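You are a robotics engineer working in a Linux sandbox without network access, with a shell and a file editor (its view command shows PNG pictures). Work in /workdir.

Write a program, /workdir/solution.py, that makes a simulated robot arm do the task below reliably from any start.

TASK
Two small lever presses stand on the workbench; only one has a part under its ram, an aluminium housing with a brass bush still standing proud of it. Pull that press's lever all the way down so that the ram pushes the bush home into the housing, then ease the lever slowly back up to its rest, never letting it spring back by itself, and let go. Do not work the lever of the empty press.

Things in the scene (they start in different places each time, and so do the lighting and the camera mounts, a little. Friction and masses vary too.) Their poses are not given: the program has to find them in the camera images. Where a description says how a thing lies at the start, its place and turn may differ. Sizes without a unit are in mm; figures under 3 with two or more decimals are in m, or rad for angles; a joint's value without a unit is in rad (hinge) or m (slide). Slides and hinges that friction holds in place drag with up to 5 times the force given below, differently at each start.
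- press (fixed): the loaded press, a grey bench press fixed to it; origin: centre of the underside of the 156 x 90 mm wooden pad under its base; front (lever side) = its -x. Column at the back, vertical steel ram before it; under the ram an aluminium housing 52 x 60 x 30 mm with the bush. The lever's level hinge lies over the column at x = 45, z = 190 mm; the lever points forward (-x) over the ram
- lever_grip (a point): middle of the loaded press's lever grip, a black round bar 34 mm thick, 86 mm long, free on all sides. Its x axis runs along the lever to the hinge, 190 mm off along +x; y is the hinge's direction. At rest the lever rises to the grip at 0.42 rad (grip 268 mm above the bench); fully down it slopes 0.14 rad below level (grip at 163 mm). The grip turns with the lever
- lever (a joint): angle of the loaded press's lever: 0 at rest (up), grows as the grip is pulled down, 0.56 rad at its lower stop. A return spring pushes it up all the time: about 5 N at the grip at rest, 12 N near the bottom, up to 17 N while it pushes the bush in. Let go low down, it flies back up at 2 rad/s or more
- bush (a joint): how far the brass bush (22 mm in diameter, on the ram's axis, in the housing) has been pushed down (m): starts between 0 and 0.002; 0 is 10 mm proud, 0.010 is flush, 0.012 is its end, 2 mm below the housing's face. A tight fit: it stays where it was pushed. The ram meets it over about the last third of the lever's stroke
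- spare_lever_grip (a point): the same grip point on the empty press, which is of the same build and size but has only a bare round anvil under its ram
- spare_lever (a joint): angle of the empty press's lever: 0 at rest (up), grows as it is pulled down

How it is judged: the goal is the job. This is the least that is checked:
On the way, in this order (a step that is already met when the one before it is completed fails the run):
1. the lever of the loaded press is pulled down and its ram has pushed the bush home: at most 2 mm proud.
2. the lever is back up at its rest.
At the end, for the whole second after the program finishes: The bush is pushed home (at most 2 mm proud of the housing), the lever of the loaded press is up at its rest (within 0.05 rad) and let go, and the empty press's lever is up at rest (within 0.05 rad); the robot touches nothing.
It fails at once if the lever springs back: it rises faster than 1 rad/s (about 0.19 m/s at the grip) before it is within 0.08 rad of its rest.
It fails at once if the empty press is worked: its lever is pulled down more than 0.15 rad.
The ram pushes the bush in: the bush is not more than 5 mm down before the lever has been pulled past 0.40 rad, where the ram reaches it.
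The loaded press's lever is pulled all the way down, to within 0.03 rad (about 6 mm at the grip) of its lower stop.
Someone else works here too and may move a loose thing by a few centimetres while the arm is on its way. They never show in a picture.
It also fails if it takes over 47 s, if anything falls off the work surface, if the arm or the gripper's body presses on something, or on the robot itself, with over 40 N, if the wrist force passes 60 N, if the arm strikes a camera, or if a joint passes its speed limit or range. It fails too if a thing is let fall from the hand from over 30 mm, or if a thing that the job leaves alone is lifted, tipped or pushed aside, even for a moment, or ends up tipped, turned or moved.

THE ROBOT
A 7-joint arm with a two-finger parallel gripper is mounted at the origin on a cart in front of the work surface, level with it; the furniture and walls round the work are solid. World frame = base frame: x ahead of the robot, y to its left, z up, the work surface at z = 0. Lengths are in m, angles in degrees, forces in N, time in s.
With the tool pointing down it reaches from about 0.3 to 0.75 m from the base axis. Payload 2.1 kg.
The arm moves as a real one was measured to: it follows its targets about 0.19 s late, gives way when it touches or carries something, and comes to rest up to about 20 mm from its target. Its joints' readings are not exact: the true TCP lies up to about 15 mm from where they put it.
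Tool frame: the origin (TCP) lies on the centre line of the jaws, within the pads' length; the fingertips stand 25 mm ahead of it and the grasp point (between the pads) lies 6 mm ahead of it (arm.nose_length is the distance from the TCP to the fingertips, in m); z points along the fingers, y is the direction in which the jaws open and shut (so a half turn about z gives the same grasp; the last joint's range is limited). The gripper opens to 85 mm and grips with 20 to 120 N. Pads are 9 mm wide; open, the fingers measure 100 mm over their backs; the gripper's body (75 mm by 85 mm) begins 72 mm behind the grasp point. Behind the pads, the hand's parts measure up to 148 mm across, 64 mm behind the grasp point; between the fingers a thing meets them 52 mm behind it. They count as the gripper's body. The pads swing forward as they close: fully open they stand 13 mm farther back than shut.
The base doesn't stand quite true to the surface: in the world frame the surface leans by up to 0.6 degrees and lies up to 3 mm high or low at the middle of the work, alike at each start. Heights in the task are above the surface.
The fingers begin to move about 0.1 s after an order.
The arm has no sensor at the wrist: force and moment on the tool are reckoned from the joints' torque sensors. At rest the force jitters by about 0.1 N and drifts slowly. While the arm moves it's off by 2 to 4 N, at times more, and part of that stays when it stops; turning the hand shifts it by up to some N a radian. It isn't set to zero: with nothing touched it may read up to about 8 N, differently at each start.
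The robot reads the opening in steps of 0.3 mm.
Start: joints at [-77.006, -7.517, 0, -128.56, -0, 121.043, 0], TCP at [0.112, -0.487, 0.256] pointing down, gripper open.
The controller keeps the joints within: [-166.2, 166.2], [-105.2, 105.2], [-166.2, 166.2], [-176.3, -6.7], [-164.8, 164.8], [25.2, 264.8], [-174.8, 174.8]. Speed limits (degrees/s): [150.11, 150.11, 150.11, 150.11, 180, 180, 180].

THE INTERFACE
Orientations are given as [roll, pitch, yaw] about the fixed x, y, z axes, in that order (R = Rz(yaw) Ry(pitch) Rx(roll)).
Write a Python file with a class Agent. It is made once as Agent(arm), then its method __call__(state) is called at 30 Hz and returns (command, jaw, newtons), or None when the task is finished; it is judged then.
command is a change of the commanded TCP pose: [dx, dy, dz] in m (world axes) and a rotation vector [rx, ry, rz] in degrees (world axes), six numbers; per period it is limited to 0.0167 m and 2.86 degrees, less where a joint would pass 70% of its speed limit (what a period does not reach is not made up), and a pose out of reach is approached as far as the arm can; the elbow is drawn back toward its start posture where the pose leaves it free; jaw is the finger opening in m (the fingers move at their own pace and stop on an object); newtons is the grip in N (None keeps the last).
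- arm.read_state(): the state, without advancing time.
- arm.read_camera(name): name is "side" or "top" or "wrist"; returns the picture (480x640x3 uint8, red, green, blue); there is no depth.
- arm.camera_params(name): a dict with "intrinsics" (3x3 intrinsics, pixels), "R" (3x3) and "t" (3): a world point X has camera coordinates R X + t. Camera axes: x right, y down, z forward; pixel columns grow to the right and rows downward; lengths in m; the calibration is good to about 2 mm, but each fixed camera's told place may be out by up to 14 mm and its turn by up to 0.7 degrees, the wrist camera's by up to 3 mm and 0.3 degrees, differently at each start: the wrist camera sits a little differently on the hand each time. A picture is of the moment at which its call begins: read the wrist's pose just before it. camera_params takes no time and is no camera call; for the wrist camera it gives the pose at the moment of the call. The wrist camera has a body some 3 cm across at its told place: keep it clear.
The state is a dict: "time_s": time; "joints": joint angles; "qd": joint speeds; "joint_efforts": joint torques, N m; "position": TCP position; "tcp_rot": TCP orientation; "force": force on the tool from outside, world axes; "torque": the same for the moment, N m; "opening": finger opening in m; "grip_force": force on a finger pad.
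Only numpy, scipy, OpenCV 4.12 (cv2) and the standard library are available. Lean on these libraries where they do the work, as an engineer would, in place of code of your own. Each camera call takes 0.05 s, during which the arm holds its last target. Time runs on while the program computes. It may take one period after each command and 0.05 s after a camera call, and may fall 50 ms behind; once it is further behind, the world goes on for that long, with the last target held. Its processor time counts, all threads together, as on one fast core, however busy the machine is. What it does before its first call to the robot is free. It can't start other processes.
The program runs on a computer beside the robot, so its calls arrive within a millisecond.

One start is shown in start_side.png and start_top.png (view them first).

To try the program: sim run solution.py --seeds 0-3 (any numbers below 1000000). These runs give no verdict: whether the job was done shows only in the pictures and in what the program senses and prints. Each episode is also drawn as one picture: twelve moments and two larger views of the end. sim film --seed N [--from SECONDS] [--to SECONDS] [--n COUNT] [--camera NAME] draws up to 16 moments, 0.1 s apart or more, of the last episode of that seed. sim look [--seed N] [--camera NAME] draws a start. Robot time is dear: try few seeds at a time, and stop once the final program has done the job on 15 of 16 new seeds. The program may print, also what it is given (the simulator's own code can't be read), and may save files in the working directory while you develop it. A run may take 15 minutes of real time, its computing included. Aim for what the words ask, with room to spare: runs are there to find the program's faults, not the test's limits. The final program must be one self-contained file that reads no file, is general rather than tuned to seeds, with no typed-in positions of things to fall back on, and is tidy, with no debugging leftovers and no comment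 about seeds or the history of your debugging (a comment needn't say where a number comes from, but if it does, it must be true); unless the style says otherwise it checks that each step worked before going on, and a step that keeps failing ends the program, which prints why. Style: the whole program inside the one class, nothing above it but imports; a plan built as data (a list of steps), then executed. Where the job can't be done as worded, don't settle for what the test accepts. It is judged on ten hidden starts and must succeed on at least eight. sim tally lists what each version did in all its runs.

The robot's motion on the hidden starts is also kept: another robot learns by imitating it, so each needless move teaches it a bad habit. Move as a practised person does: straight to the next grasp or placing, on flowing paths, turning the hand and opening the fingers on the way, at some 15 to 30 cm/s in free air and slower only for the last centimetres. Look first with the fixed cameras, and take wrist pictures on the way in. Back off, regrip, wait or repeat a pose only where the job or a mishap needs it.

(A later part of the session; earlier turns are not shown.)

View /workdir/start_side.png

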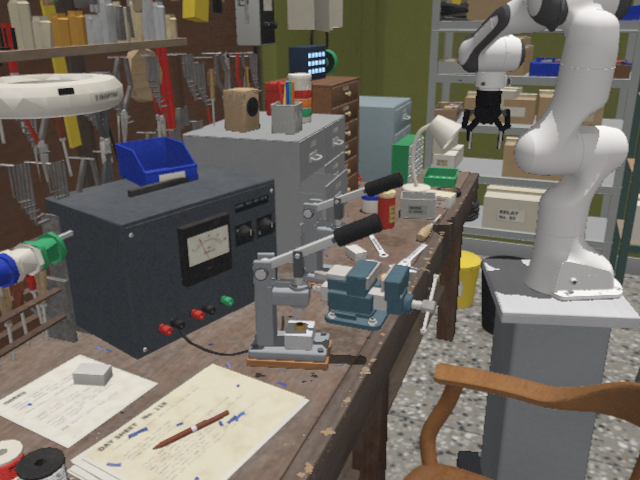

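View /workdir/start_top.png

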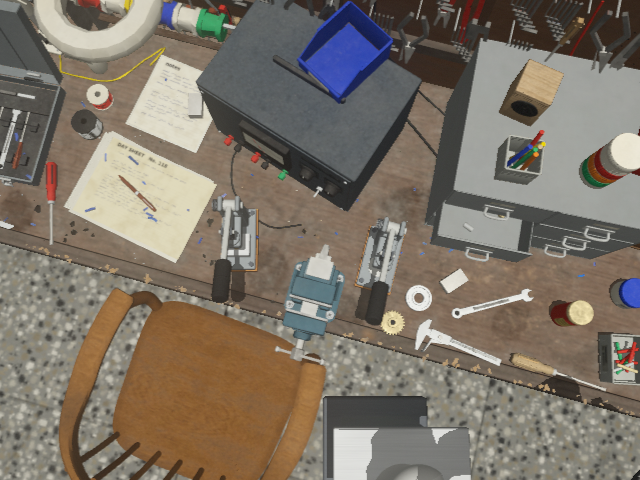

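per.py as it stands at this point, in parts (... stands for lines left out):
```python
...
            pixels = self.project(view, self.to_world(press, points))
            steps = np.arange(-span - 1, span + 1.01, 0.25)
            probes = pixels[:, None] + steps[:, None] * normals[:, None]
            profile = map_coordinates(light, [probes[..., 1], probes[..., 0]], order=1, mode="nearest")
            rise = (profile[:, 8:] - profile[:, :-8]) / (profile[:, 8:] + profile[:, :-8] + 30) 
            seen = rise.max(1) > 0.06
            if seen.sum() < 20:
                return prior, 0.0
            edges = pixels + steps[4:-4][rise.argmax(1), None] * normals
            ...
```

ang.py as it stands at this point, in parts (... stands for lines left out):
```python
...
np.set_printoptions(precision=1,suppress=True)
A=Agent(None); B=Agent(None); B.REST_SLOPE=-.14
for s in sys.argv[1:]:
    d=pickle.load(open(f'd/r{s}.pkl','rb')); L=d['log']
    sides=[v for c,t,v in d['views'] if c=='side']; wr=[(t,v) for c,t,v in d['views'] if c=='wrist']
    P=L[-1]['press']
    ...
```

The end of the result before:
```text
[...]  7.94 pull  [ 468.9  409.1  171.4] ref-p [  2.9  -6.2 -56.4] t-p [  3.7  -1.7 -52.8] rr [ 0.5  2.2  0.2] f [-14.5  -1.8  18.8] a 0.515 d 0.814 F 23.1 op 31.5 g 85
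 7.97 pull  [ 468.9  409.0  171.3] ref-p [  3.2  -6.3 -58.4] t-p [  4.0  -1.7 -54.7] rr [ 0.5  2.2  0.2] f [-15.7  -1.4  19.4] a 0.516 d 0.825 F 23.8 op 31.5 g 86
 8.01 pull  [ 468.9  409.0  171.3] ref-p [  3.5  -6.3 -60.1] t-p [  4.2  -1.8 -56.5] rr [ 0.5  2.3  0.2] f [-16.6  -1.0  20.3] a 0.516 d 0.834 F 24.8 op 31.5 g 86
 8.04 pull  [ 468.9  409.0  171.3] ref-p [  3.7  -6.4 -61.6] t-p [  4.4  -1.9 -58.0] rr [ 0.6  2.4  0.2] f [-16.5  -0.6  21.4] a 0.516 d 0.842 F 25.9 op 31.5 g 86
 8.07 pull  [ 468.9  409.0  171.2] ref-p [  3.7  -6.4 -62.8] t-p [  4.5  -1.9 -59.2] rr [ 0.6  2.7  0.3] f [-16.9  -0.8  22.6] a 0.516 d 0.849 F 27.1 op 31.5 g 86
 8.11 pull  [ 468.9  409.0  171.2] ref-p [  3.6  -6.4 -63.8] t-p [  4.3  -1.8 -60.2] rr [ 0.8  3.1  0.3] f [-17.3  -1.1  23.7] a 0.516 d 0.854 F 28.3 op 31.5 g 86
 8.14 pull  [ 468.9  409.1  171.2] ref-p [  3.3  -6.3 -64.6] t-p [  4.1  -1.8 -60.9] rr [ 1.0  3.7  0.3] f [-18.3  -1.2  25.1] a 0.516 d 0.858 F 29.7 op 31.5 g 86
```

```bash
cd /workdir; cat > ed.py <<'E'
s=open('solution.py').read()
a=s.index('    # The robot (s'); b=s.index('    # --------------------------------------------------------------- geometry')
new='''    # The robot and its pace (s, m, rad, N).
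    PERIOD, LAG = 1 / 30, 0.2
    MAX_STEP, MAX_TURN = 0.016, 0.048
    MAX_BIAS = np.array([0.03, 0.03, 0.03, 0.1, 0.1, 0.1])
    JAW_OPEN, GRASP_DEPTH, SQUEEZE = 0.085, 0.006, 80.0
    CRUISE, ACCELERATION, BASE_CLEARANCE = 0.28, 0.6, 0.44
    PULL_RATE, SEAT_RATE, EASE_RATE = 0.45, 0.25, 0.30
    STOP_FORCE, MAX_FORCE = 21.0, 34.0
    ATTEMPTS = 2

    class Failure(Exception):
        """A step did not do its job."""

    def __init__(self, arm):
        self.arm = arm
        # Each step: its name, what it does, and what must be done before it is tried again.
        self.plan = [
            ("find the presses", self.find_presses, []),
            ("choose the loaded press", self.choose_press, [self.find_presses]),
            ("reach for the grip", self.reach_grip, []),
            ("take hold of the grip", self.take_hold, [self.let_go, self.reach_grip]),
            ("pull the lever to its stop", self.pull_down, [self.ease_up]),
            ("ease the lever back up", self.ease_up, []),
            ("let go and withdraw", self.let_go, []),
            ("see the lever at rest", self.confirm_rest, []),
        ]
        self.jaw = self.JAW_OPEN
        self.bias, self.trail = np.zeros(6), []
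        self.run = None

    def __call__(self, state):
        if self.run is None:
            self.state = state
            self.target = (self.position(), self.orientation())
            self.run = self.execute()
        self.dt = np.clip(state["time_s"] - self.state["time_s"], self.PERIOD, 3 * self.PERIOD)
        self.state = state
        return next(self.run, None)

    def execute(self):
        for name, step, recovery in self.plan:
            for attempt in range(self.ATTEMPTS):
                why = yield from self.attempt(recovery + [step] if attempt else [step])
                if why is None:
                    break
                print(f"Could not {name}: {why}")
            else:
                print("Giving up.")
                if self.holding():
                    yield from self.attempt([self.ease_up, self.let_go])
                return
        print("The lever was pulled to its stop, eased back to rest and let go.")

    def attempt(self, steps):
        """Run steps in turn (those that move the arm yield its commands); returns why one failed, or None."""
        try:
            for step in steps:
                yield from step() or ()
        except self.Failure as why:
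            return str(why)
        return None

    # ------------------------------------------------------------------ steps

    def find_presses(self):
        top = self.look("top")
        fits = [self.fit_grip(top, guess, [0.02, 0.02, 0.0005, 0.2], 2) for guess in self.grip_candidates(top)]
        fits.sort(key=lambda fit: -fit[1])
        self.presses = [press for press, match in fits[:2] if match > 0.55]
        if len(self.presses) < 2:
            raise self.Failure("the top camera does not show two lever grips")

    def choose_press(self):
        """The press nearer the side camera is in plain view there: it shows the bush or it is the empty one."""
        side = self.look("side")
        eye = -side["R"].T @ side["t"]
        near, far = sorted(self.presses, key=lambda press: np.linalg.norm(press[:3] - eye))
        seen, match = self.fit_grip(side, near, [0.02, 0.002, 0.02, 0.005], 30)
        if match < 0.4:
            raise self.Failure("the side camera does not show the nearer press")
        self.press = near if self.brass_share(side, seen) > 0.25 else far
        # The hand stands square to the lever, or more upright where the arm has far to reach.
        self.lean = np.interp(np.hypot(*self.press[:2]), [0.48, 0.68], [self.REST_SLOPE, 0.0])

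    def reach_grip(self):
        """One sweep over the bench and down onto the grip, corrected from wrist pictures on the way."""
        start, start_turn = self.target[0] - self.bias[:3], Rotation.from_rotvec(-self.bias[3:]) * self.target[1]
        planned = self.hand_pose(self.press, 0.0)[0]
        path, run = self.sweep(start, planned, self.approach_axis())
        aim = self.press.copy()
        looks, sighted = [0.20, 0.12, 0.05], False
        done = speed = waited = 0.0
        while waited < 2.0:
            left = run[-1] - done
            if looks and left < looks[0]:
                looks.pop(0)
                press, match = self.fit_grip(self.look("wrist"), self.press, [0.02, 0.02, 0.01, 0.1],
                                             24 if sighted else 70)
                if match > 0.65:
                    self.press, sighted = press, True
                if not looks and not sighted:
                    raise self.Failure("the wrist camera does not show the grip")
            aim += (self.press - aim) * min(1.0, 5.0 * self.dt)
            goal, goal_turn = self.hand_pose(aim, 0.0)
            speed = min(self.CRUISE, speed + self.ACCELERATION * self.dt, 0.02 + np.sqrt(0.3 * left))
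            done = min(run[-1], done + speed * self.dt)
            point = np.array([np.interp(done, run, c) for c in path.T]) + goal - planned
            share = self.smoothstep(done / (0.88 * run[-1]))
            turn = Rotation.from_rotvec(share * (goal_turn * start_turn.inv()).as_rotvec()) * start_turn
            yield self.follow(point, turn, learn=left < 0.30)
            miss = np.linalg.norm(goal - self.position())
            if left < 0.003 and miss < 0.006 + 0.003 * waited:
                return
            waited += self.dt * (left == 0)
        raise self.Failure(f"the hand stays {miss * 1000:.0f} mm from the grip")

    def take_hold(self):
        self.jaw = 0.0
        forces = [self.state["force"]]
        deadline = self.state["time_s"] + 2.0
        while self.state["grip_force"] < 0.6 * self.SQUEEZE and self.state["time_s"] < deadline:
            free = self.state["opening"] > 0.05
            if free:
                forces.append(self.state["force"])
            yield self.follow(*self.hand_pose(self.press, 0.0), learn=free)
        if not self.holding():
            raise self.Failure(f"the fingers closed to {self.state['opening'] * 1000:.0f} mm")
        self.force_zero = np.median(forces, axis=0)
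        # From here the lever's arc is reckoned from the hand, which now holds the grip.
        point, turn = self.hand_pose(self.press, 0.0)
        self.press[:3] += self.position() - point
        self.bias = np.r_[self.target[0] - self.position(), (self.target[1] * turn.inv()).as_rotvec()]
        self.drive = self.due = 0.0

    def pull_down(self):
        """Pull until the lever stands still under more force than the spring and the bush can give."""
        rate, angles, forces = 0.0, [], []
        while True:
            angles.append(self.lever_angle())
            forces.append(self.lever_force())
            angle, force = angles[-1], np.median(forces[-5:])
            stalled = len(angles) > 7 and angle - angles[-7] < 0.004
            # The shorter the stroke seems, the more force it takes to believe in the stop.
            enough = np.interp(self.STROKE - angle, [0.04, 0.08], [self.STOP_FORCE, self.MAX_FORCE])
            if (stalled and force > enough) or force > self.MAX_FORCE or self.drive > 2 * self.STROKE:
                break
            wanted = np.interp(self.STROKE - angle, [0.10, 0.16], [self.SEAT_RATE, self.PULL_RATE])
            rate = min(wanted, rate + 2.0 * self.dt)
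            yield self.drive_lever(rate)
        if not stalled or abs(angle - self.STROKE) > 0.08:
            raise self.Failure(f"the stroke ended at {angle:.2f} rad with {force:.0f} N")

    def ease_up(self):
        """Take the load off the stop, then let the spring carry the hand up at a slow, steady pace."""
        rate = 0.0
        while True:
            angle = self.lever_angle()
            if angle < 0.012 or (angle < 0.08 and self.lever_force() < -10.0):
                return
            if self.drive < -0.25:
                raise self.Failure(f"the lever stays down at {angle:.2f} rad")
            wanted = np.interp(self.drive - angle, [0.15, 0.25], [self.EASE_RATE, 2 * self.EASE_RATE])
            rate = min(wanted, rate + 3.0 * self.dt, 0.04 + 2.0 * angle)
            yield self.drive_lever(-rate)

    def let_go(self):
        self.jaw = self.JAW_OPEN
        deadline = self.state["time_s"] + 2.0
        while self.state["opening"] < 0.045:
            if self.state["time_s"] > deadline:
                raise self.Failure("the fingers do not open")
            yield self.move(*self.target)
        start, turn = self.target
        for share in np.linspace(0, 1.25, 28):
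            yield self.move(start + 0.09 * self.smoothstep(share) * self.approach_axis(), turn)
        self.trail.clear()

    def confirm_rest(self):
        press, match = self.fit_grip(self.look("wrist"), self.press, [0.02, 0.02, 0.02, 0.1], 24)
        if match < 0.5 or self.press[2] - press[2] > 0.009:
            raise self.Failure("the wrist camera does not show the grip back up")

    # ----------------------------------------------------------------- motion

    def position(self):
        return np.array(self.state["position"], float)

    def orientation(self):
        return Rotation.from_euler("xyz", self.state["tcp_rot"], degrees=True)

    def holding(self):
        return self.jaw == 0.0 and abs(self.state["opening"] - 2 * self.GRIP_RADIUS) < 0.008

    def move(self, point, turn):
        """The command that takes the target toward a pose, within one period's limits."""
        shift = point - self.target[0]
        spin = (turn * self.target[1].inv()).as_rotvec()
        shift *= self.MAX_STEP / max(np.linalg.norm(shift), self.MAX_STEP)
        spin *= self.MAX_TURN / max(np.linalg.norm(spin), self.MAX_TURN)
        self.target = (self.target[0] + shift, Rotation.from_rotvec(spin) * self.target[1])
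        return np.r_[shift, np.degrees(spin)], self.jaw, self.SQUEEZE

    def follow(self, point, turn, learn):
        """Move to a pose, making up for the arm's standing error, which is learnt from where it was due by now."""
        now = self.state["time_s"]
        self.trail.append((now, point, turn))
        while len(self.trail) > 1 and self.trail[1][0] <= now - self.LAG + 1e-3:
            self.trail.pop(0)
        if learn:
            _, due_point, due_turn = self.trail[0]
            error = np.r_[due_point - self.position(), (due_turn * self.orientation().inv()).as_rotvec()]
            self.bias = np.clip(self.bias + 2.0 * self.dt * error, -self.MAX_BIAS, self.MAX_BIAS)
        return self.move(point + self.bias[:3], Rotation.from_rotvec(self.bias[3:]) * turn)

    def drive_lever(self, rate):
        """Advance the target along the arc. The arm yields, so its lead on the lever is laid along the tangent."""
        if not self.holding():
            raise self.Failure("the grip slipped from the fingers")
        self.drive += rate * self.dt
        self.due += 0.5 * (np.clip(self.lever_angle() + rate * self.LAG, 0.0, self.STROKE) - self.due)
        point, turn = self.hand_pose(self.press, self.due)
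        lead = self.tangent(self.due) * self.LEVER * (self.drive - self.due)
        return self.follow(point + lead, turn, learn=False)

    def sweep(self, start, goal, axis):
        """A spline clear of the base, over the levers and in along the axis: its points and their arc lengths."""
        above = goal + 0.15 * axis
        over = start + np.outer([0.2, 0.6], above - start)
        over[:, :2] *= np.maximum(1.0, self.BASE_CLEARANCE / np.linalg.norm(over[:, :2], axis=1, keepdims=True))
        over[:, 2] = above[2] + np.array([-0.03, 0.01])
        controls = np.vstack([start, over, above, goal + 0.08 * axis, goal])
        path = BSpline([0, 0, 0, 0, 1, 2, 3, 3, 3, 3], controls, 3)(np.linspace(0, 3, 300))
        return path, np.r_[0, np.cumsum(np.linalg.norm(np.diff(path, axis=0), axis=1))]

    @staticmethod
    def smoothstep(share):
        share = np.clip(share, 0.0, 1.0)
        return share * share * (3 - 2 * share)

'''
s=s[:a]+new+s[b:]
s=s.replace('def approach_axis(self, press):','def approach_axis(self):').replace('[self.lean - 0.3, press[3]]','[self.lean - 0.3, self.press[3]]')
a=s.index('    def sight_grip'); b=s.index('    def grip_candidates'); s=s[:a]+s[b:]
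s=s.replace('light = np.log(grey + 15)','light = np.log(np.maximum(grey, 30) + 15)')
s=s.replace('''order=1, cval=np.nan)
            rise = np.nan_to_num(profile[:, 8:] - profile[:, :-8])
            rise *= profile[:, :-8] < np.nanmedian(profile[:, 0]) + 45
''','''order=1, mode="nearest")
            rise = profile[:, 8:] - profile[:, :-8]
            rise *= profile[:, :-8] < np.median(profile[:, 0]) + 45
''')
open('solution.py','w').write(s)
t=open('dbg_tail.py').read()
t=t.replace("s.fits=[]\n","""s.fits=[]; s.step='start'
        def w(n,f):
            def g(): s.step=n; return f()
            return g
        s.plan=[(n,w(n,f),r) for n,f,r in s.plan]
    def follow(s,p,t,learn):
        s.ref=(p,t); return super().follow(p,t,learn)
""",1).replace("s.look('side'); s.look('wrist')\n            n=","s.look('side')\n            n=")
open('dbg_tail.py','w').write(t)
E
python3 ed.py
cat > sm.py <<'E'
import pickle,sys,numpy as np
np.set_printoptions(precision=1,suppress=True,linewidth=200)
for s in sys.argv[1:]:
    d=pickle.load(open(f'd/r{s}.pkl','rb')); L=d['log']; g=lambda k,n:np.array([l[k] for l in L if l['step'].startswith(n)])
    try:
        a,F=g('ang','pull'),g('F','pull'); e,te=g('ang','ease'),g('time_s','ease'); q=g('joints','')
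        w=[(r,m) for k,p,r,m in d['fits'] if d['views'][k][0]=='wrist']
        print(s,f"P {L[-1]['press']*1e3} stop {a[-1]:.3f} F {F[-1]:.0f} bushF {F[(a>.3)&(a<a[-1]-.02)].max():.0f} rise {(-np.diff(e)/np.diff(te)).max():.2f} end {e[-1]:.3f}",
          't',np.array([g('time_s',n)[0] for n in('take','pull','ease','let')]),'m',[round(float(m),2) for r,m in w],'dz',round((w[-1][0][2]-L[-1]['press'][2])*1e3,1),'grasp err',(L[-1]['press']-w[-2][0])[:3]*1e3,f'j4 {q[:,3].min():.0f},{q[:,3].max():.0f} j6 {q[:,5].min():.0f},{q[:,5].max():.0f}')
    except Exception as x: print(s,'ERR',x)
E
SNAP=1 bash go.sh 1-2; SNAP=1 bash go.sh 11-11; python3 sm.py 1 2 11; python3 ang.py 1 2 11; python3 show.py 1 4; cp pics/z.png pics/z1.png; python3 side.py 1 2 11
```

View /workdir/pics/z.png

View /workdir/pics/z1.png

```text
seed 1: ran (12.27 s, 0.16 s of it while the program computed)
  peaks : {'wrist_N': 33.45, 'joint_speed': 0.19}
    The lever was pulled to its stop, eased back to rest and let go.
seed 2: ran (13.32 s, 0.2 s of it while the program computed)
  peaks : {'wrist_N': 34.05, 'joint_speed': 0.31}
    The lever was pulled to its stop, eased back to rest and let go.
seed 1 drawn, picture: /workdir/pics/film_27_1.png
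seed 2 drawn, picture: /workdir/pics/film_27_2.png
2 run
seed 11: ran (13.56 s, 0.17 s of it while the program computed)
  peaks : {'wrist_N': 26.32, 'joint_speed': 0.45}
    The lever was pulled to its stop, eased back to rest and let go.
seed 11 drawn, picture: /workdir/pics/film_28_11.png
1 run
1 P [482.2 -47.9 272.  822.9] stop 0.575 F 33 bushF 21 rise 0.35 end 0.012 t [4.  4.5 6.7 9.7] m [0.49, 0.97, 0.95, 0.99] dz -0.6 grasp err [-2.7  1.2  2. ] j4 -145,-100 j6 80,142
2 P [441.3 350.9 268.  114.3] stop 0.534 F 29 bushF 18 rise 0.36 end 0.013 t [ 5.2  5.7  7.8 10.8] m [0.71, 0.97, 0.96, 0.97] dz -0.3 grasp err [ 0.6 -0.3  2.1] j4 -140,-88 j6 83,155
11 P [ 474.4  490.2  266.  -495.3] stop 0.518 F 26 bushF 19 rise 0.31 end 0.013 t [ 5.6  6.1  8.2 11. ] m [0.81, 0.8, 0.94, 0.97] dz 5.5 grasp err [-0.9 -2.9  0.8] j4 -135,-69 j6 91,126
1 end-start (side) mm [-0.3 -0.   0.1] 0.7375 bottom-expected mm [-1.9 -0.   1.6] 0.6625 grip in tool [1.8 1.7 1.1] 0.6625 final wrist [485.  -49.2 271.4 823. ] 0.9875 P [482.2 -47.9 272.  822.9]
2 end-start (side) mm [ 0. -0. -0.] 0.9875 bottom-expected mm [-0.6 -0.1 -2.2] 0.7125 grip in tool [-3.  -1.2  4.3] 0.8125 final wrist [441.  350.6 267.8 114.2] 0.975 P [441.3 350.9 268.  114.3]
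11 end-start (side) mm [-0.1 -0.1  0.1] 0.8125 bottom-expected mm [-0.9 -0.1 -2.6] 0.75 grip in tool [-4.5 -1.8 -0.7] 0.8 final wrist [ 474.9  492.7  271.5 -490.7] 0.975 P [ 474.4  490.2  266.  -495.3]
 0.00 reach [ 111.9 -484.9  251.6] ref-p [ 0.3  0.3  0.5] t-p [ 0.3  0.3  0.5] rr [ 0.0  0.0  0.0] f [ 0.0 -3.8 -1.2] a 0.000 d 0.000 F 0.0 op 85.3 g 0
 0.39 reach [ 112.0 -484.9  251.6] ref-p [  9.0  10.1  15.6] t-p [  9.0  10.1  15.6] rr [ 0.0  0.1  0.3] f [-0.4 -3.8 -1.4] a 0.000 d 0.000 F 0.0 op 85.1 g 0
 0.53 reach [ 114.6 -483.2  253.2] ref-p [ 18.1  21.3  32.5] t-p [ 18.1  21.3  32.5] rr [ 0.0  0.3  1.3] f [-0.5 -4.4 -2.0] a 0.000 d 0.000 F 0.0 op 85.1 g 0
 0.66 reach [ 122.8 -475.3  262.4] ref-p [ 27.4  32.3  47.4] t-p [ 27.4  32.3  47.4] rr [-0.1  0.9  3.5] f [ 0.4 -3.5 -3.2] a 0.000 d 0.000 F 0.0 op 85.1 g 0
 0.79 reach [ 138.3 -461.3  282.4] ref-p [ 32.0  39.4  50.8] t-p [ 32.0  39.4  50.8] rr [-0.1  1.6  6.4] f [-0.6 -4.1 -2.5] a 0.000 d 0.000 F 0.0 op 85.1 g 0
 0.93 reach [ 160.2 -441.1  308.9] ref-p [ 31.6  41.6  45.1] t-p [ 31.6  41.6  45.1] rr [ 0.1  2.5  9.6] f [-0.1 -3.0 -2.8] a 0.000 d 0.000 F 0.0 op 85.1 g 0
 1.06 reach [ 184.5 -416.9  334.7] ref-p [ 30.0  40.7  37.3] t-p [ 30.0  40.7  37.3] rr [  0.4   3.4  12.4] f [ 0.6 -3.4 -2.1] a 0.000 d 0.000 F 0.0 op 85.1 g 0
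 1.19 reach [ 207.5 -391.5  356.0] ref-p [ 31.0  40.0  31.0] t-p [ 31.0  40.0  31.0] rr [  0.6   3.9  14.4] f [ 1.1 -2.4 -1.3] a 0.000 d 0.000 F 0.0 op 85.1 g 0
 1.32 reach [ 230.2 -366.2  372.7] ref-p [ 32.9  40.1  26.2] t-p [ 32.9  40.1  26.2] rr [  0.7   4.3  15.9] f [ 2.6 -2.1 -1.9] a 0.000 d 0.000 F 0.0 op 85.1 g 0
 1.46 reach [ 253.7 -340.6  385.7] ref-p [ 34.2  40.8  22.1] t-p [ 34.2  40.8  22.1] rr [  0.7   4.6  17.0] f [ 1.2 -0.2 -2.5] a 0.000 d 0.000 F 0.0 op 85.1 g 0
 1.59 reach [ 277.9 -314.0  395.9] ref-p [ 35.0  41.3  18.3] t-p [ 35.0  41.3  18.3] rr [  0.7   4.8  17.6] f [ 3.5  0.4 -3.4] a 0.000 d 0.000 F 0.0 op 85.1 g 0
 1.73 reach [ 301.0 -285.7  404.5] ref-p [ 36.3  41.0  14.1] t-p [ 36.3  41.0  14.1] rr [  0.8   5.0  17.7] f [ 3.6  1.7 -2.4] a 0.000 d 0.000 F 0.0 op 85.1 g 0
 1.86 reach [ 323.8 -256.9  411.0] ref-p [ 36.9  41.1  10.6] t-p [ 36.9  41.1  10.6] rr [  0.9   5.1  17.4] f [ 2.0  2.8 -1.8] a 0.000 d 0.000 F 0.0 op 85.1 g 0
 1.99 reach [ 346.3 -228.0  414.9] ref-p [ 36.5  42.3   8.7] t-p [ 36.5  42.3   8.7] rr [  0.8   5.0  16.7] f [ 2.6  4.0 -2.1] a 0.000 d 0.000 F 0.0 op 85.1 g 0
 2.12 reach [ 368.2 -198.9  417.0] ref-p [ 35.5  44.1   7.5] t-p [ 36.0  43.9   8.2] rr [  0.6   4.8  15.7] f [ 1.7  4.8 -3.0] a 0.000 d 0.000 F 0.0 op 85.1 g 0
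 2.26 reach [ 388.7 -169.1  418.3] ref-p [ 34.4  46.2   5.3] t-p [ 36.0  45.5   7.7] rr [  0.5   4.3  14.0] f [ 2.2  6.1 -4.2] a 0.000 d 0.000 F 0.0 op 85.1 g 0
 2.39 reach [ 408.3 -138.6  419.6] ref-p [ 32.6  47.8   0.6] t-p [ 35.6  47.0   4.4] rr [  0.4   3.5  11.5] f [ 2.6  6.4 -2.9] a 0.000 d 0.000 F 0.0 op 85.1 g 0
 2.58 reach [433.6 -95.8 419.1] ref-p [27.3 45.7 -9.7] t-p [31.7 44.1 -4.8] rr [ 0.2  2.2  7.2] f [ 0.3 10.0 -3.7] a 0.000 d 0.000 F 0.0 op 85.1 g 0
 2.71 reach [448.1 -70.1 415.5] ref-p [ 23.1  43.0 -22.4] t-p [ 28.4  40.9 -17.1] rr [ 0.0  1.4  4.4] f [-0.4  8.0 -2.7] a 0.000 d 0.000 F 0.0 op 85.1 g 0
 2.89 reach [466.4 -33.8 400.0] ref-p [ 18.7   1.9 -41.8] t-p [ 25.3   1.1 -37.1] rr [-0.6 -0.2  0.3] f [-1.2  9.7 -3.0] a 0.000 d 0.000 F 0.0 op 85.1 g 0
 3.02 reach [475.4 -25.0 383.4] ref-p [ 12.4 -12.1 -48.6] t-p [ 19.8 -12.5 -45.1] rr [-0.5 -1.3 -1.3] f [-0.2 10.6 -1.0] a 0.000 d 0.000 F 0.0 op 85.1 g 0
 3.16 reach [487.3 -30.8 358.4] ref-p [  1.0 -10.1 -42.8] t-p [  9.0 -11.7 -42.8] rr [-0.8 -1.6 -1.4] f [ 0.4  7.7 -2.8] a 0.000 d 0.000 F 0.0 op 85.1 g 0
 3.34 reach [494.6 -42.4 322.4] ref-p [ -6.9  -2.1 -27.0] t-p [ -0.8  -3.5 -28.6] rr [-1.3 -2.0 -0.7] f [-0.6  8.7 -3.5] a 0.000 d 0.000 F 0.0 op 85.1 g 0
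 3.48 reach [495.6 -46.3 302.3] ref-p [ -8.6   0.2 -18.2] t-p [ -4.5  -0.3 -19.8] rr [-1.2 -1.7 -0.3] f [ 1.0  9.6 -2.6] a 0.000 d 0.000 F 0.0 op 85.1 g 0
 3.61 reach [494.1 -46.5 286.9] ref-p [ -7.6  -0.6 -10.5] t-p [ -5.4  -0.6 -11.7] rr [-0.8 -1.4 -0.1] f [-0.2  8.8 -3.7] a 0.000 d 0.000 F 0.0 op 85.1 g 0
 3.74 reach [492.6 -45.4 275.4] ref-p [-6.1 -1.8 -0.0] t-p [-5.5 -1.9 -0.2] rr [-0.5 -1.1 -0.1] f [ 0.0  9.3 -3.7] a 0.000 d 0.000 F 0.0 op 85.1 g 0
 3.88 reach [490.4 -45.3 269.7] ref-p [-3.9 -2.0  5.7] t-p [-4.6 -2.6  6.8] rr [-0.2 -0.9 -0.0] f [-0.4  9.1 -3.1] a 0.000 d 0.000 F 0.0 op 85.1 g 0
 4.01 take  [488.7 -46.2 270.4] ref-p [-2.2 -1.2  5.1] t-p [-3.6 -2.2  7.7] rr [ 0.0 -0.6 -0.0] f [-0.7  9.3 -4.0] a 0.000 d 0.000 F 0.0 op 85.1 g 0
 4.14 take  [487.5 -47.3 273.6] ref-p [-0.9 -0.0  1.9] t-p [-2.8 -1.1  5.3] rr [ 0.3 -0.2  0.1] f [-0.1  9.5 -4.9] a 0.000 d 0.000 F 0.0 op 76.7 g 0
 4.28 take  [486.5 -48.1 276.3] ref-p [ 0.1  0.8 -0.8] t-p [-1.8 -0.2  2.7] rr [ 0.5  0.1  0.1] f [-0.3  9.1 -4.5] a 0.000 d 0.000 F 0.0 op 56.6 g 0
 4.41 take  [485.3 -47.8 277.2] ref-p [ 1.2  0.5 -1.7] t-p [-0.7 -0.5  1.7] rr [ 0.5  0.2  0.2] f [-8.7 17.3  0.1] a 0.000 d 0.000 F 0.0 op 36.8 g 8
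 4.54 pull  [484.1 -46.0 278.4] ref-p [-1.1 -0.9 -3.1] t-p [-0.2 -3.1 -1.8] rr [ 1.6 -0.8 -0.0] f [-0.3 10.0 -6.9] a -0.005 d 0.013 F -1.8 op 31.0 g 83
 4.67 pull  [484.0 -46.2 277.8] ref-p [ -3.5  -3.5 -11.0] t-p [-2.7 -5.7 -9.6] rr [ 3.7 -2.6  0.1] f [-2.4 11.1 -0.6] a -0.002 d 0.062 F 3.8 op 31.0 g 84
 4.81 pull  [482.9 -47.2 274.3] ref-p [ -5.0  -5.3 -18.2] t-p [ -4.2  -7.4 -16.8] rr [ 3.7 -2.6  0.3] f [-2.4 12.5  2.1] a 0.019 d 0.122 F 6.7 op 31.0 g 84
 4.94 pull  [480.7 -49.2 267.1] ref-p [ -5.1  -5.8 -21.9] t-p [ -4.3  -7.9 -20.5] rr [ 3.7 -2.6  0.3] f [-1.2 12.3  3.0] a 0.060 d 0.182 F 7.8 op 31.0 g 84
 5.08 pull  [478.4 -51.3 257.8] ref-p [ -4.6  -5.7 -23.6] t-p [ -3.8  -7.8 -22.2] rr [ 4.4 -3.2  0.2] f [-3.9 12.2  3.8] a 0.112 d 0.242 F 8.1 op 31.0 g 84
 5.21 pull  [476.2 -53.2 247.6] ref-p [ -3.8  -5.3 -24.7] t-p [ -3.0  -7.4 -23.3] rr [ 4.9 -3.8  0.1] f [-3.2 13.5  5.5] a 0.168 d 0.302 F 10.2 op 31.0 g 84
 5.34 pull  [474.3 -54.7 237.3] ref-p [ -2.9  -4.9 -25.7] t-p [ -2.1  -7.0 -24.3] rr [ 5.1 -4.0  0.1] f [-4.9 12.4  6.7] a 0.223 d 0.362 F 11.1 op 31.0 g 84
 5.47 pull  [472.9 -55.6 227.0] ref-p [ -1.9  -4.4 -26.8] t-p [ -1.1  -6.6 -25.4] rr [ 5.1 -4.0 -0.0] f [-4.9 13.3  6.5] a 0.279 d 0.422 F 11.2 op 31.0 g 84
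 5.61 pull  [471.8 -56.2 216.5] ref-p [ -0.9  -3.9 -27.7] t-p [ -0.0  -6.1 -26.3] rr [ 5.0 -3.9 -0.1] f [-5.3 13.3  7.9] a 0.335 d 0.482 F 12.5 op 31.0 g 84
 5.74 pull  [471.1 -56.2 205.9] ref-p [  0.2  -3.3 -28.5] t-p [  1.1  -5.5 -27.1] rr [ 5.0 -3.9 -0.2] f [-5.8 12.1 10.5] a 0.392 d 0.542 F 15.2 op 31.0 g 84
 5.88 pull  [470.8 -55.9 197.1] ref-p [  1.1  -3.0 -29.1] t-p [  2.0  -5.1 -27.7] rr [ 3.9 -2.8 -0.3] f [-7.5 13.2 13.7] a 0.439 d 0.592 F 18.5 op 31.0 g 85
 6.01 pull  [470.8 -55.4 190.0] ref-p [  1.8  -2.9 -28.6] t-p [  2.6  -5.0 -27.3] rr [ 2.8 -1.6 -0.3] f [-6.4 12.4 13.8] a 0.476 d 0.627 F 18.6 op 31.0 g 85
 6.14 pull  [471.0 -54.8 183.9] ref-p [  2.4  -2.6 -28.7] t-p [  3.2  -4.7 -27.3] rr [ 3.1 -1.6 -0.4] f [-7.1 11.1 13.9] a 0.510 d 0.660 F 18.8 op 31.0 g 85
 6.28 pull  [471.2 -54.3 178.8] ref-p [  2.8  -2.4 -29.9] t-p [  3.7  -4.6 -28.5] rr [ 2.1 -0.7 -0.4] f [-6.8 10.6 13.8] a 0.537 d 0.694 F 18.9 op 31.0 g 85
 6.41 pull  [471.4 -53.7 174.7] ref-p [  3.2  -2.3 -32.1] t-p [  4.0  -4.5 -30.7] rr [ 1.3  0.4 -0.4] f [-5.5 10.7 15.8] a 0.559 d 0.727 F 20.7 op 31.0 g 85
 6.54 pull  [471.7 -53.4 172.0] ref-p [  3.5  -2.0 -35.7] t-p [  4.4  -4.2 -34.3] rr [ 1.0  0.8 -0.4] f [-9.7 10.1 24.3] a 0.574 d 0.760 F 29.6 op 31.0 g 86
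 6.67 pull  [471.7 -53.3 171.9] ref-p [  4.1  -1.4 -41.8] t-p [  5.0  -3.6 -40.5] rr [ 0.9  0.8 -0.4] f [-10.7  10.2  27.9] a 0.575 d 0.794 F 33.2 op 31.0 g 86
 6.91 ease  [471.7 -53.3 171.7] ref-p [  1.9  -3.8 -29.2] t-p [  2.8  -6.0 -27.8] rr [-1.3  2.9 -0.4] f [-12.7  10.3  31.5] a 0.576 d 0.727 F 37.0 op 31.0 g 87
 7.04 ease  [471.7 -53.3 172.1] ref-p [  1.5  -4.3 -22.0] t-p [  2.4  -6.4 -20.6] rr [-0.6  2.6 -0.6] f [-7.2  9.7 23.1] a 0.574 d 0.686 F 28.2 op 31.0 g 86
 7.17 ease  [471.7 -53.3 172.4] ref-p [  1.0  -4.8 -14.7] t-p [  1.9  -7.0 -13.4] rr [-0.2  2.5 -0.6] f [-4.7  9.4 15.8] a 0.572 d 0.646 F 20.8 op 31.0 g 85
 7.31 ease  [471.6 -53.3 172.7] ref-p [ 0.6 -5.3 -7.5] t-p [ 1.4 -7.4 -6.1] rr [-0.2  2.5 -0.6] f [-2.4  9.7 10.8] a 0.570 d 0.606 F 15.5 op 31.0 g 84
 7.44 ease  [471.6 -53.5 173.9] ref-p [ 0.1 -5.7 -1.1] t-p [ 1.0 -7.8  0.3] rr [-0.3  2.4 -0.6] f [-4.5  9.4  8.6] a 0.563 d 0.566 F 13.7 op 31.0 g 84
 7.58 ease  [471.4 -53.9 176.4] ref-p [-0.1 -5.7  3.9] t-p [ 0.7 -7.9  5.3] rr [-0.6  2.4 -0.6] f [-3.6  9.8  8.7] a 0.550 d 0.526 F 13.6 op 31.0 g 84
 7.71 ease  [471.1 -54.5 181.3] ref-p [-0.1 -5.5  6.7] t-p [ 0.8 -7.6  8.1] rr [-1.3  2.8 -0.7] f [-2.4 11.6  7.2] a 0.524 d 0.486 F 11.9 op 31.0 g 84
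 7.84 ease  [470.7 -55.0 187.9] ref-p [ 0.2 -5.0  7.6] t-p [ 1.0 -7.2  9.0] rr [-2.1  3.5 -0.7] f [-2.1 12.3  4.8] a 0.488 d 0.446 F 9.4 op 31.0 g 84
 7.97 ease  [470.5 -55.4 195.1] ref-p [ 0.5 -4.5  8.0] t-p [ 1.3 -6.6  9.4] rr [-2.6  4.0 -0.7] f [  0.2  11.0   5.0] a 0.449 d 0.406 F 9.7 op 31.0 g 84
 8.11 ease  [470.6 -55.7 202.4] ref-p [ 0.8 -3.9  8.4] t-p [ 1.6 -6.0  9.8] rr [-2.8  4.2 -0.6] f [  0.5  10.4   3.7] a 0.410 d 0.366 F 8.5 op 31.0 g 84
 8.24 ease  [470.9 -55.7 210.6] ref-p [ 1.1 -3.3  7.8] t-p [ 1.9 -5.4  9.1] rr [-3.1  4.6 -0.6] f [  0.6  10.8   2.1] a 0.366 d 0.326 F 6.9 op 31.0 g 84
 8.38 ease  [471.4 -55.4 219.2] ref-p [ 1.3 -2.7  6.6] t-p [ 2.1 -4.9  8.0] rr [-3.4  5.2 -0.6] f [  3.0  10.0   2.2] a 0.320 d 0.286 F 7.2 op 31.0 g 84
 8.51 ease  [472.2 -55.0 226.7] ref-p [ 1.4 -2.1  6.6] t-p [ 2.3 -4.3  8.0] rr [-3.4  5.3 -0.6] f [ 3.5  9.7  0.6] a 0.280 d 0.246 F 5.7 op 31.0 g 84
 8.64 ease  [473.1 -54.5 233.2] ref-p [ 1.7 -1.4  7.6] t-p [ 2.5 -3.5  9.0] rr [-3.2  5.0 -0.6] f [ 2.7  8.8 -0.5] a 0.245 d 0.206 F 4.5 op 31.0 g 84
 8.78 ease  [474.1 -53.9 239.3] ref-p [ 2.1 -0.6  8.8] t-p [ 2.9 -2.7 10.2] rr [-3.0  4.7 -0.6] f [ 3.3 10.3 -0.9] a 0.213 d 0.166 F 4.5 op 31.0 g 84
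 8.91 ease  [475.2 -53.0 245.5] ref-p [ 2.4  0.3  9.8] t-p [ 3.3 -1.9 11.2] rr [-3.0  4.6 -0.5] f [ 2.6  8.4 -1.6] a 0.179 d 0.126 F 3.4 op 31.0 g 84
 9.04 ease  [476.5 -52.0 251.8] ref-p [  2.9   1.1  10.7] t-p [ 3.7 -1.0 12.1] rr [-3.1  4.6 -0.5] f [ 4.0  9.4 -2.9] a 0.144 d 0.086 F 2.6 op 31.0 g 84
 9.18 ease  [477.9 -50.8 258.1] ref-p [  3.2   1.9  11.1] t-p [ 4.1 -0.3 12.5] rr [-2.9  4.4 -0.5] f [ 4.0  9.0 -2.7] a 0.110 d 0.048 F 2.8 op 31.0 g 83
 9.31 ease  [479.5 -49.5 264.1] ref-p [  3.2   2.2  10.2] t-p [ 4.0 -0.0 11.6] rr [-2.4  3.9 -0.4] f [ 3.0  9.8 -3.3] a 0.077 d 0.019 F 2.2 op 31.0 g 83
 9.44 ease  [480.9 -48.3 269.2] ref-p [ 2.8  2.1  8.7] t-p [ 3.7 -0.0 10.1] rr [-2.1  3.5 -0.4] f [ 3.4  7.9 -2.9] a 0.048 d -0.002 F 2.2 op 31.0 g 83
 9.57 ease  [482.1 -47.3 273.2] ref-p [ 2.5  2.0  7.1] t-p [ 3.3 -0.2  8.5] rr [-1.8  3.2 -0.3] f [ 3.0  9.8 -3.0] a 0.025 d -0.016 F 2.6 op 31.0 g 83
 9.71 let g [483.1 -46.4 276.1] ref-p [ 2.0  1.6  5.4] t-p [ 2.8 -0.6  6.8] rr [-1.4  2.8 -0.3] f [ 2.6  9.8 -3.4] a 0.008 d -0.023 F 2.2 op 31.0 g 83
 9.84 let g [483.8 -45.9 278.0] ref-p [ 1.2  1.1  3.5] t-p [ 2.0 -1.1  4.8] rr [-0.8  2.2 -0.3] f [-1.0  8.4 -4.4] a -0.003 d -0.023 F -0.1 op 34.5 g 0
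 9.97 let g [483.6 -46.7 278.4] ref-p [ 1.5  1.9  3.1] t-p [ 2.3 -0.2  5.1] rr [-0.2  2.0 -0.5] f [-1.5  8.2 -5.6] a -0.003 d -0.023 F -1.4 op 54.4 g 0
10.11 let g [483.2 -46.5 278.6] ref-p [ 1.8  1.7  2.9] t-p [  3.7   0.6  16.4] rr [-0.0  1.9 -0.6] f [-0.8  8.2 -4.1] a -0.004 d -0.023 F 0.2 op 74.4 g 0
10.24 let g [483.0 -46.1 282.0] ref-p [ 2.0  1.3 -0.5] t-p [  5.6   2.1  34.5] rr [ 0.1  1.7 -0.5] f [-1.0  8.5 -5.7] a -0.020 d -0.023 F -1.4 op 85.1 g 0
10.38 let g [484.5 -45.2 294.5] ref-p [  0.5   0.4 -13.0] t-p [  6.1   3.4  46.5] rr [ 0.3  1.6 -0.2] f [-0.7  8.2 -5.1] a -0.082 d -0.023 F -0.8 op 85.1 g 0
10.51 let g [487.8 -43.3 315.8] ref-p [ -2.8  -1.5 -34.3] t-p [  4.5   3.3  46.0] rr [ 0.7  1.7  0.2] f [-0.3  8.5 -5.6] a -0.181 d -0.023 F -1.0 op 85.1 g 0
10.64 let g [490.8 -40.9 340.0] ref-p [ -5.8  -4.0 -58.5] t-p [  2.4   1.8  32.1] rr [ 0.9  2.0  0.5] f [-1.2  8.4 -3.9] a -0.284 d -0.023 F -0.2 op 85.1 g 0
10.78 let g [492.8 -39.1 359.4] ref-p [ -7.8  -5.7 -77.9] t-p [  0.4   0.0  12.9] rr [ 1.0  2.2  0.5] f [-1.1  8.7 -2.2] a -0.357 d -0.023 F 1.1 op 85.1 g 0
wrist 2.4583 [468.7 -20.1 267.4 807.9] [481.7 -46.5 269.8 835.0] 0.4875
wrist 2.775 [468.7 -20.1 267.4 807.9] [484.6 -48.9 265.8 822.6] 0.975
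wrist 3.1583 [484.6 -48.9 265.8 822.6] [484.9 -49.1 270.0 822.9] 0.95
wrist 10.875 [482.2 -47.9 272.0 822.9] [485.0 -49.2 271.4 823.0] 0.9875
```

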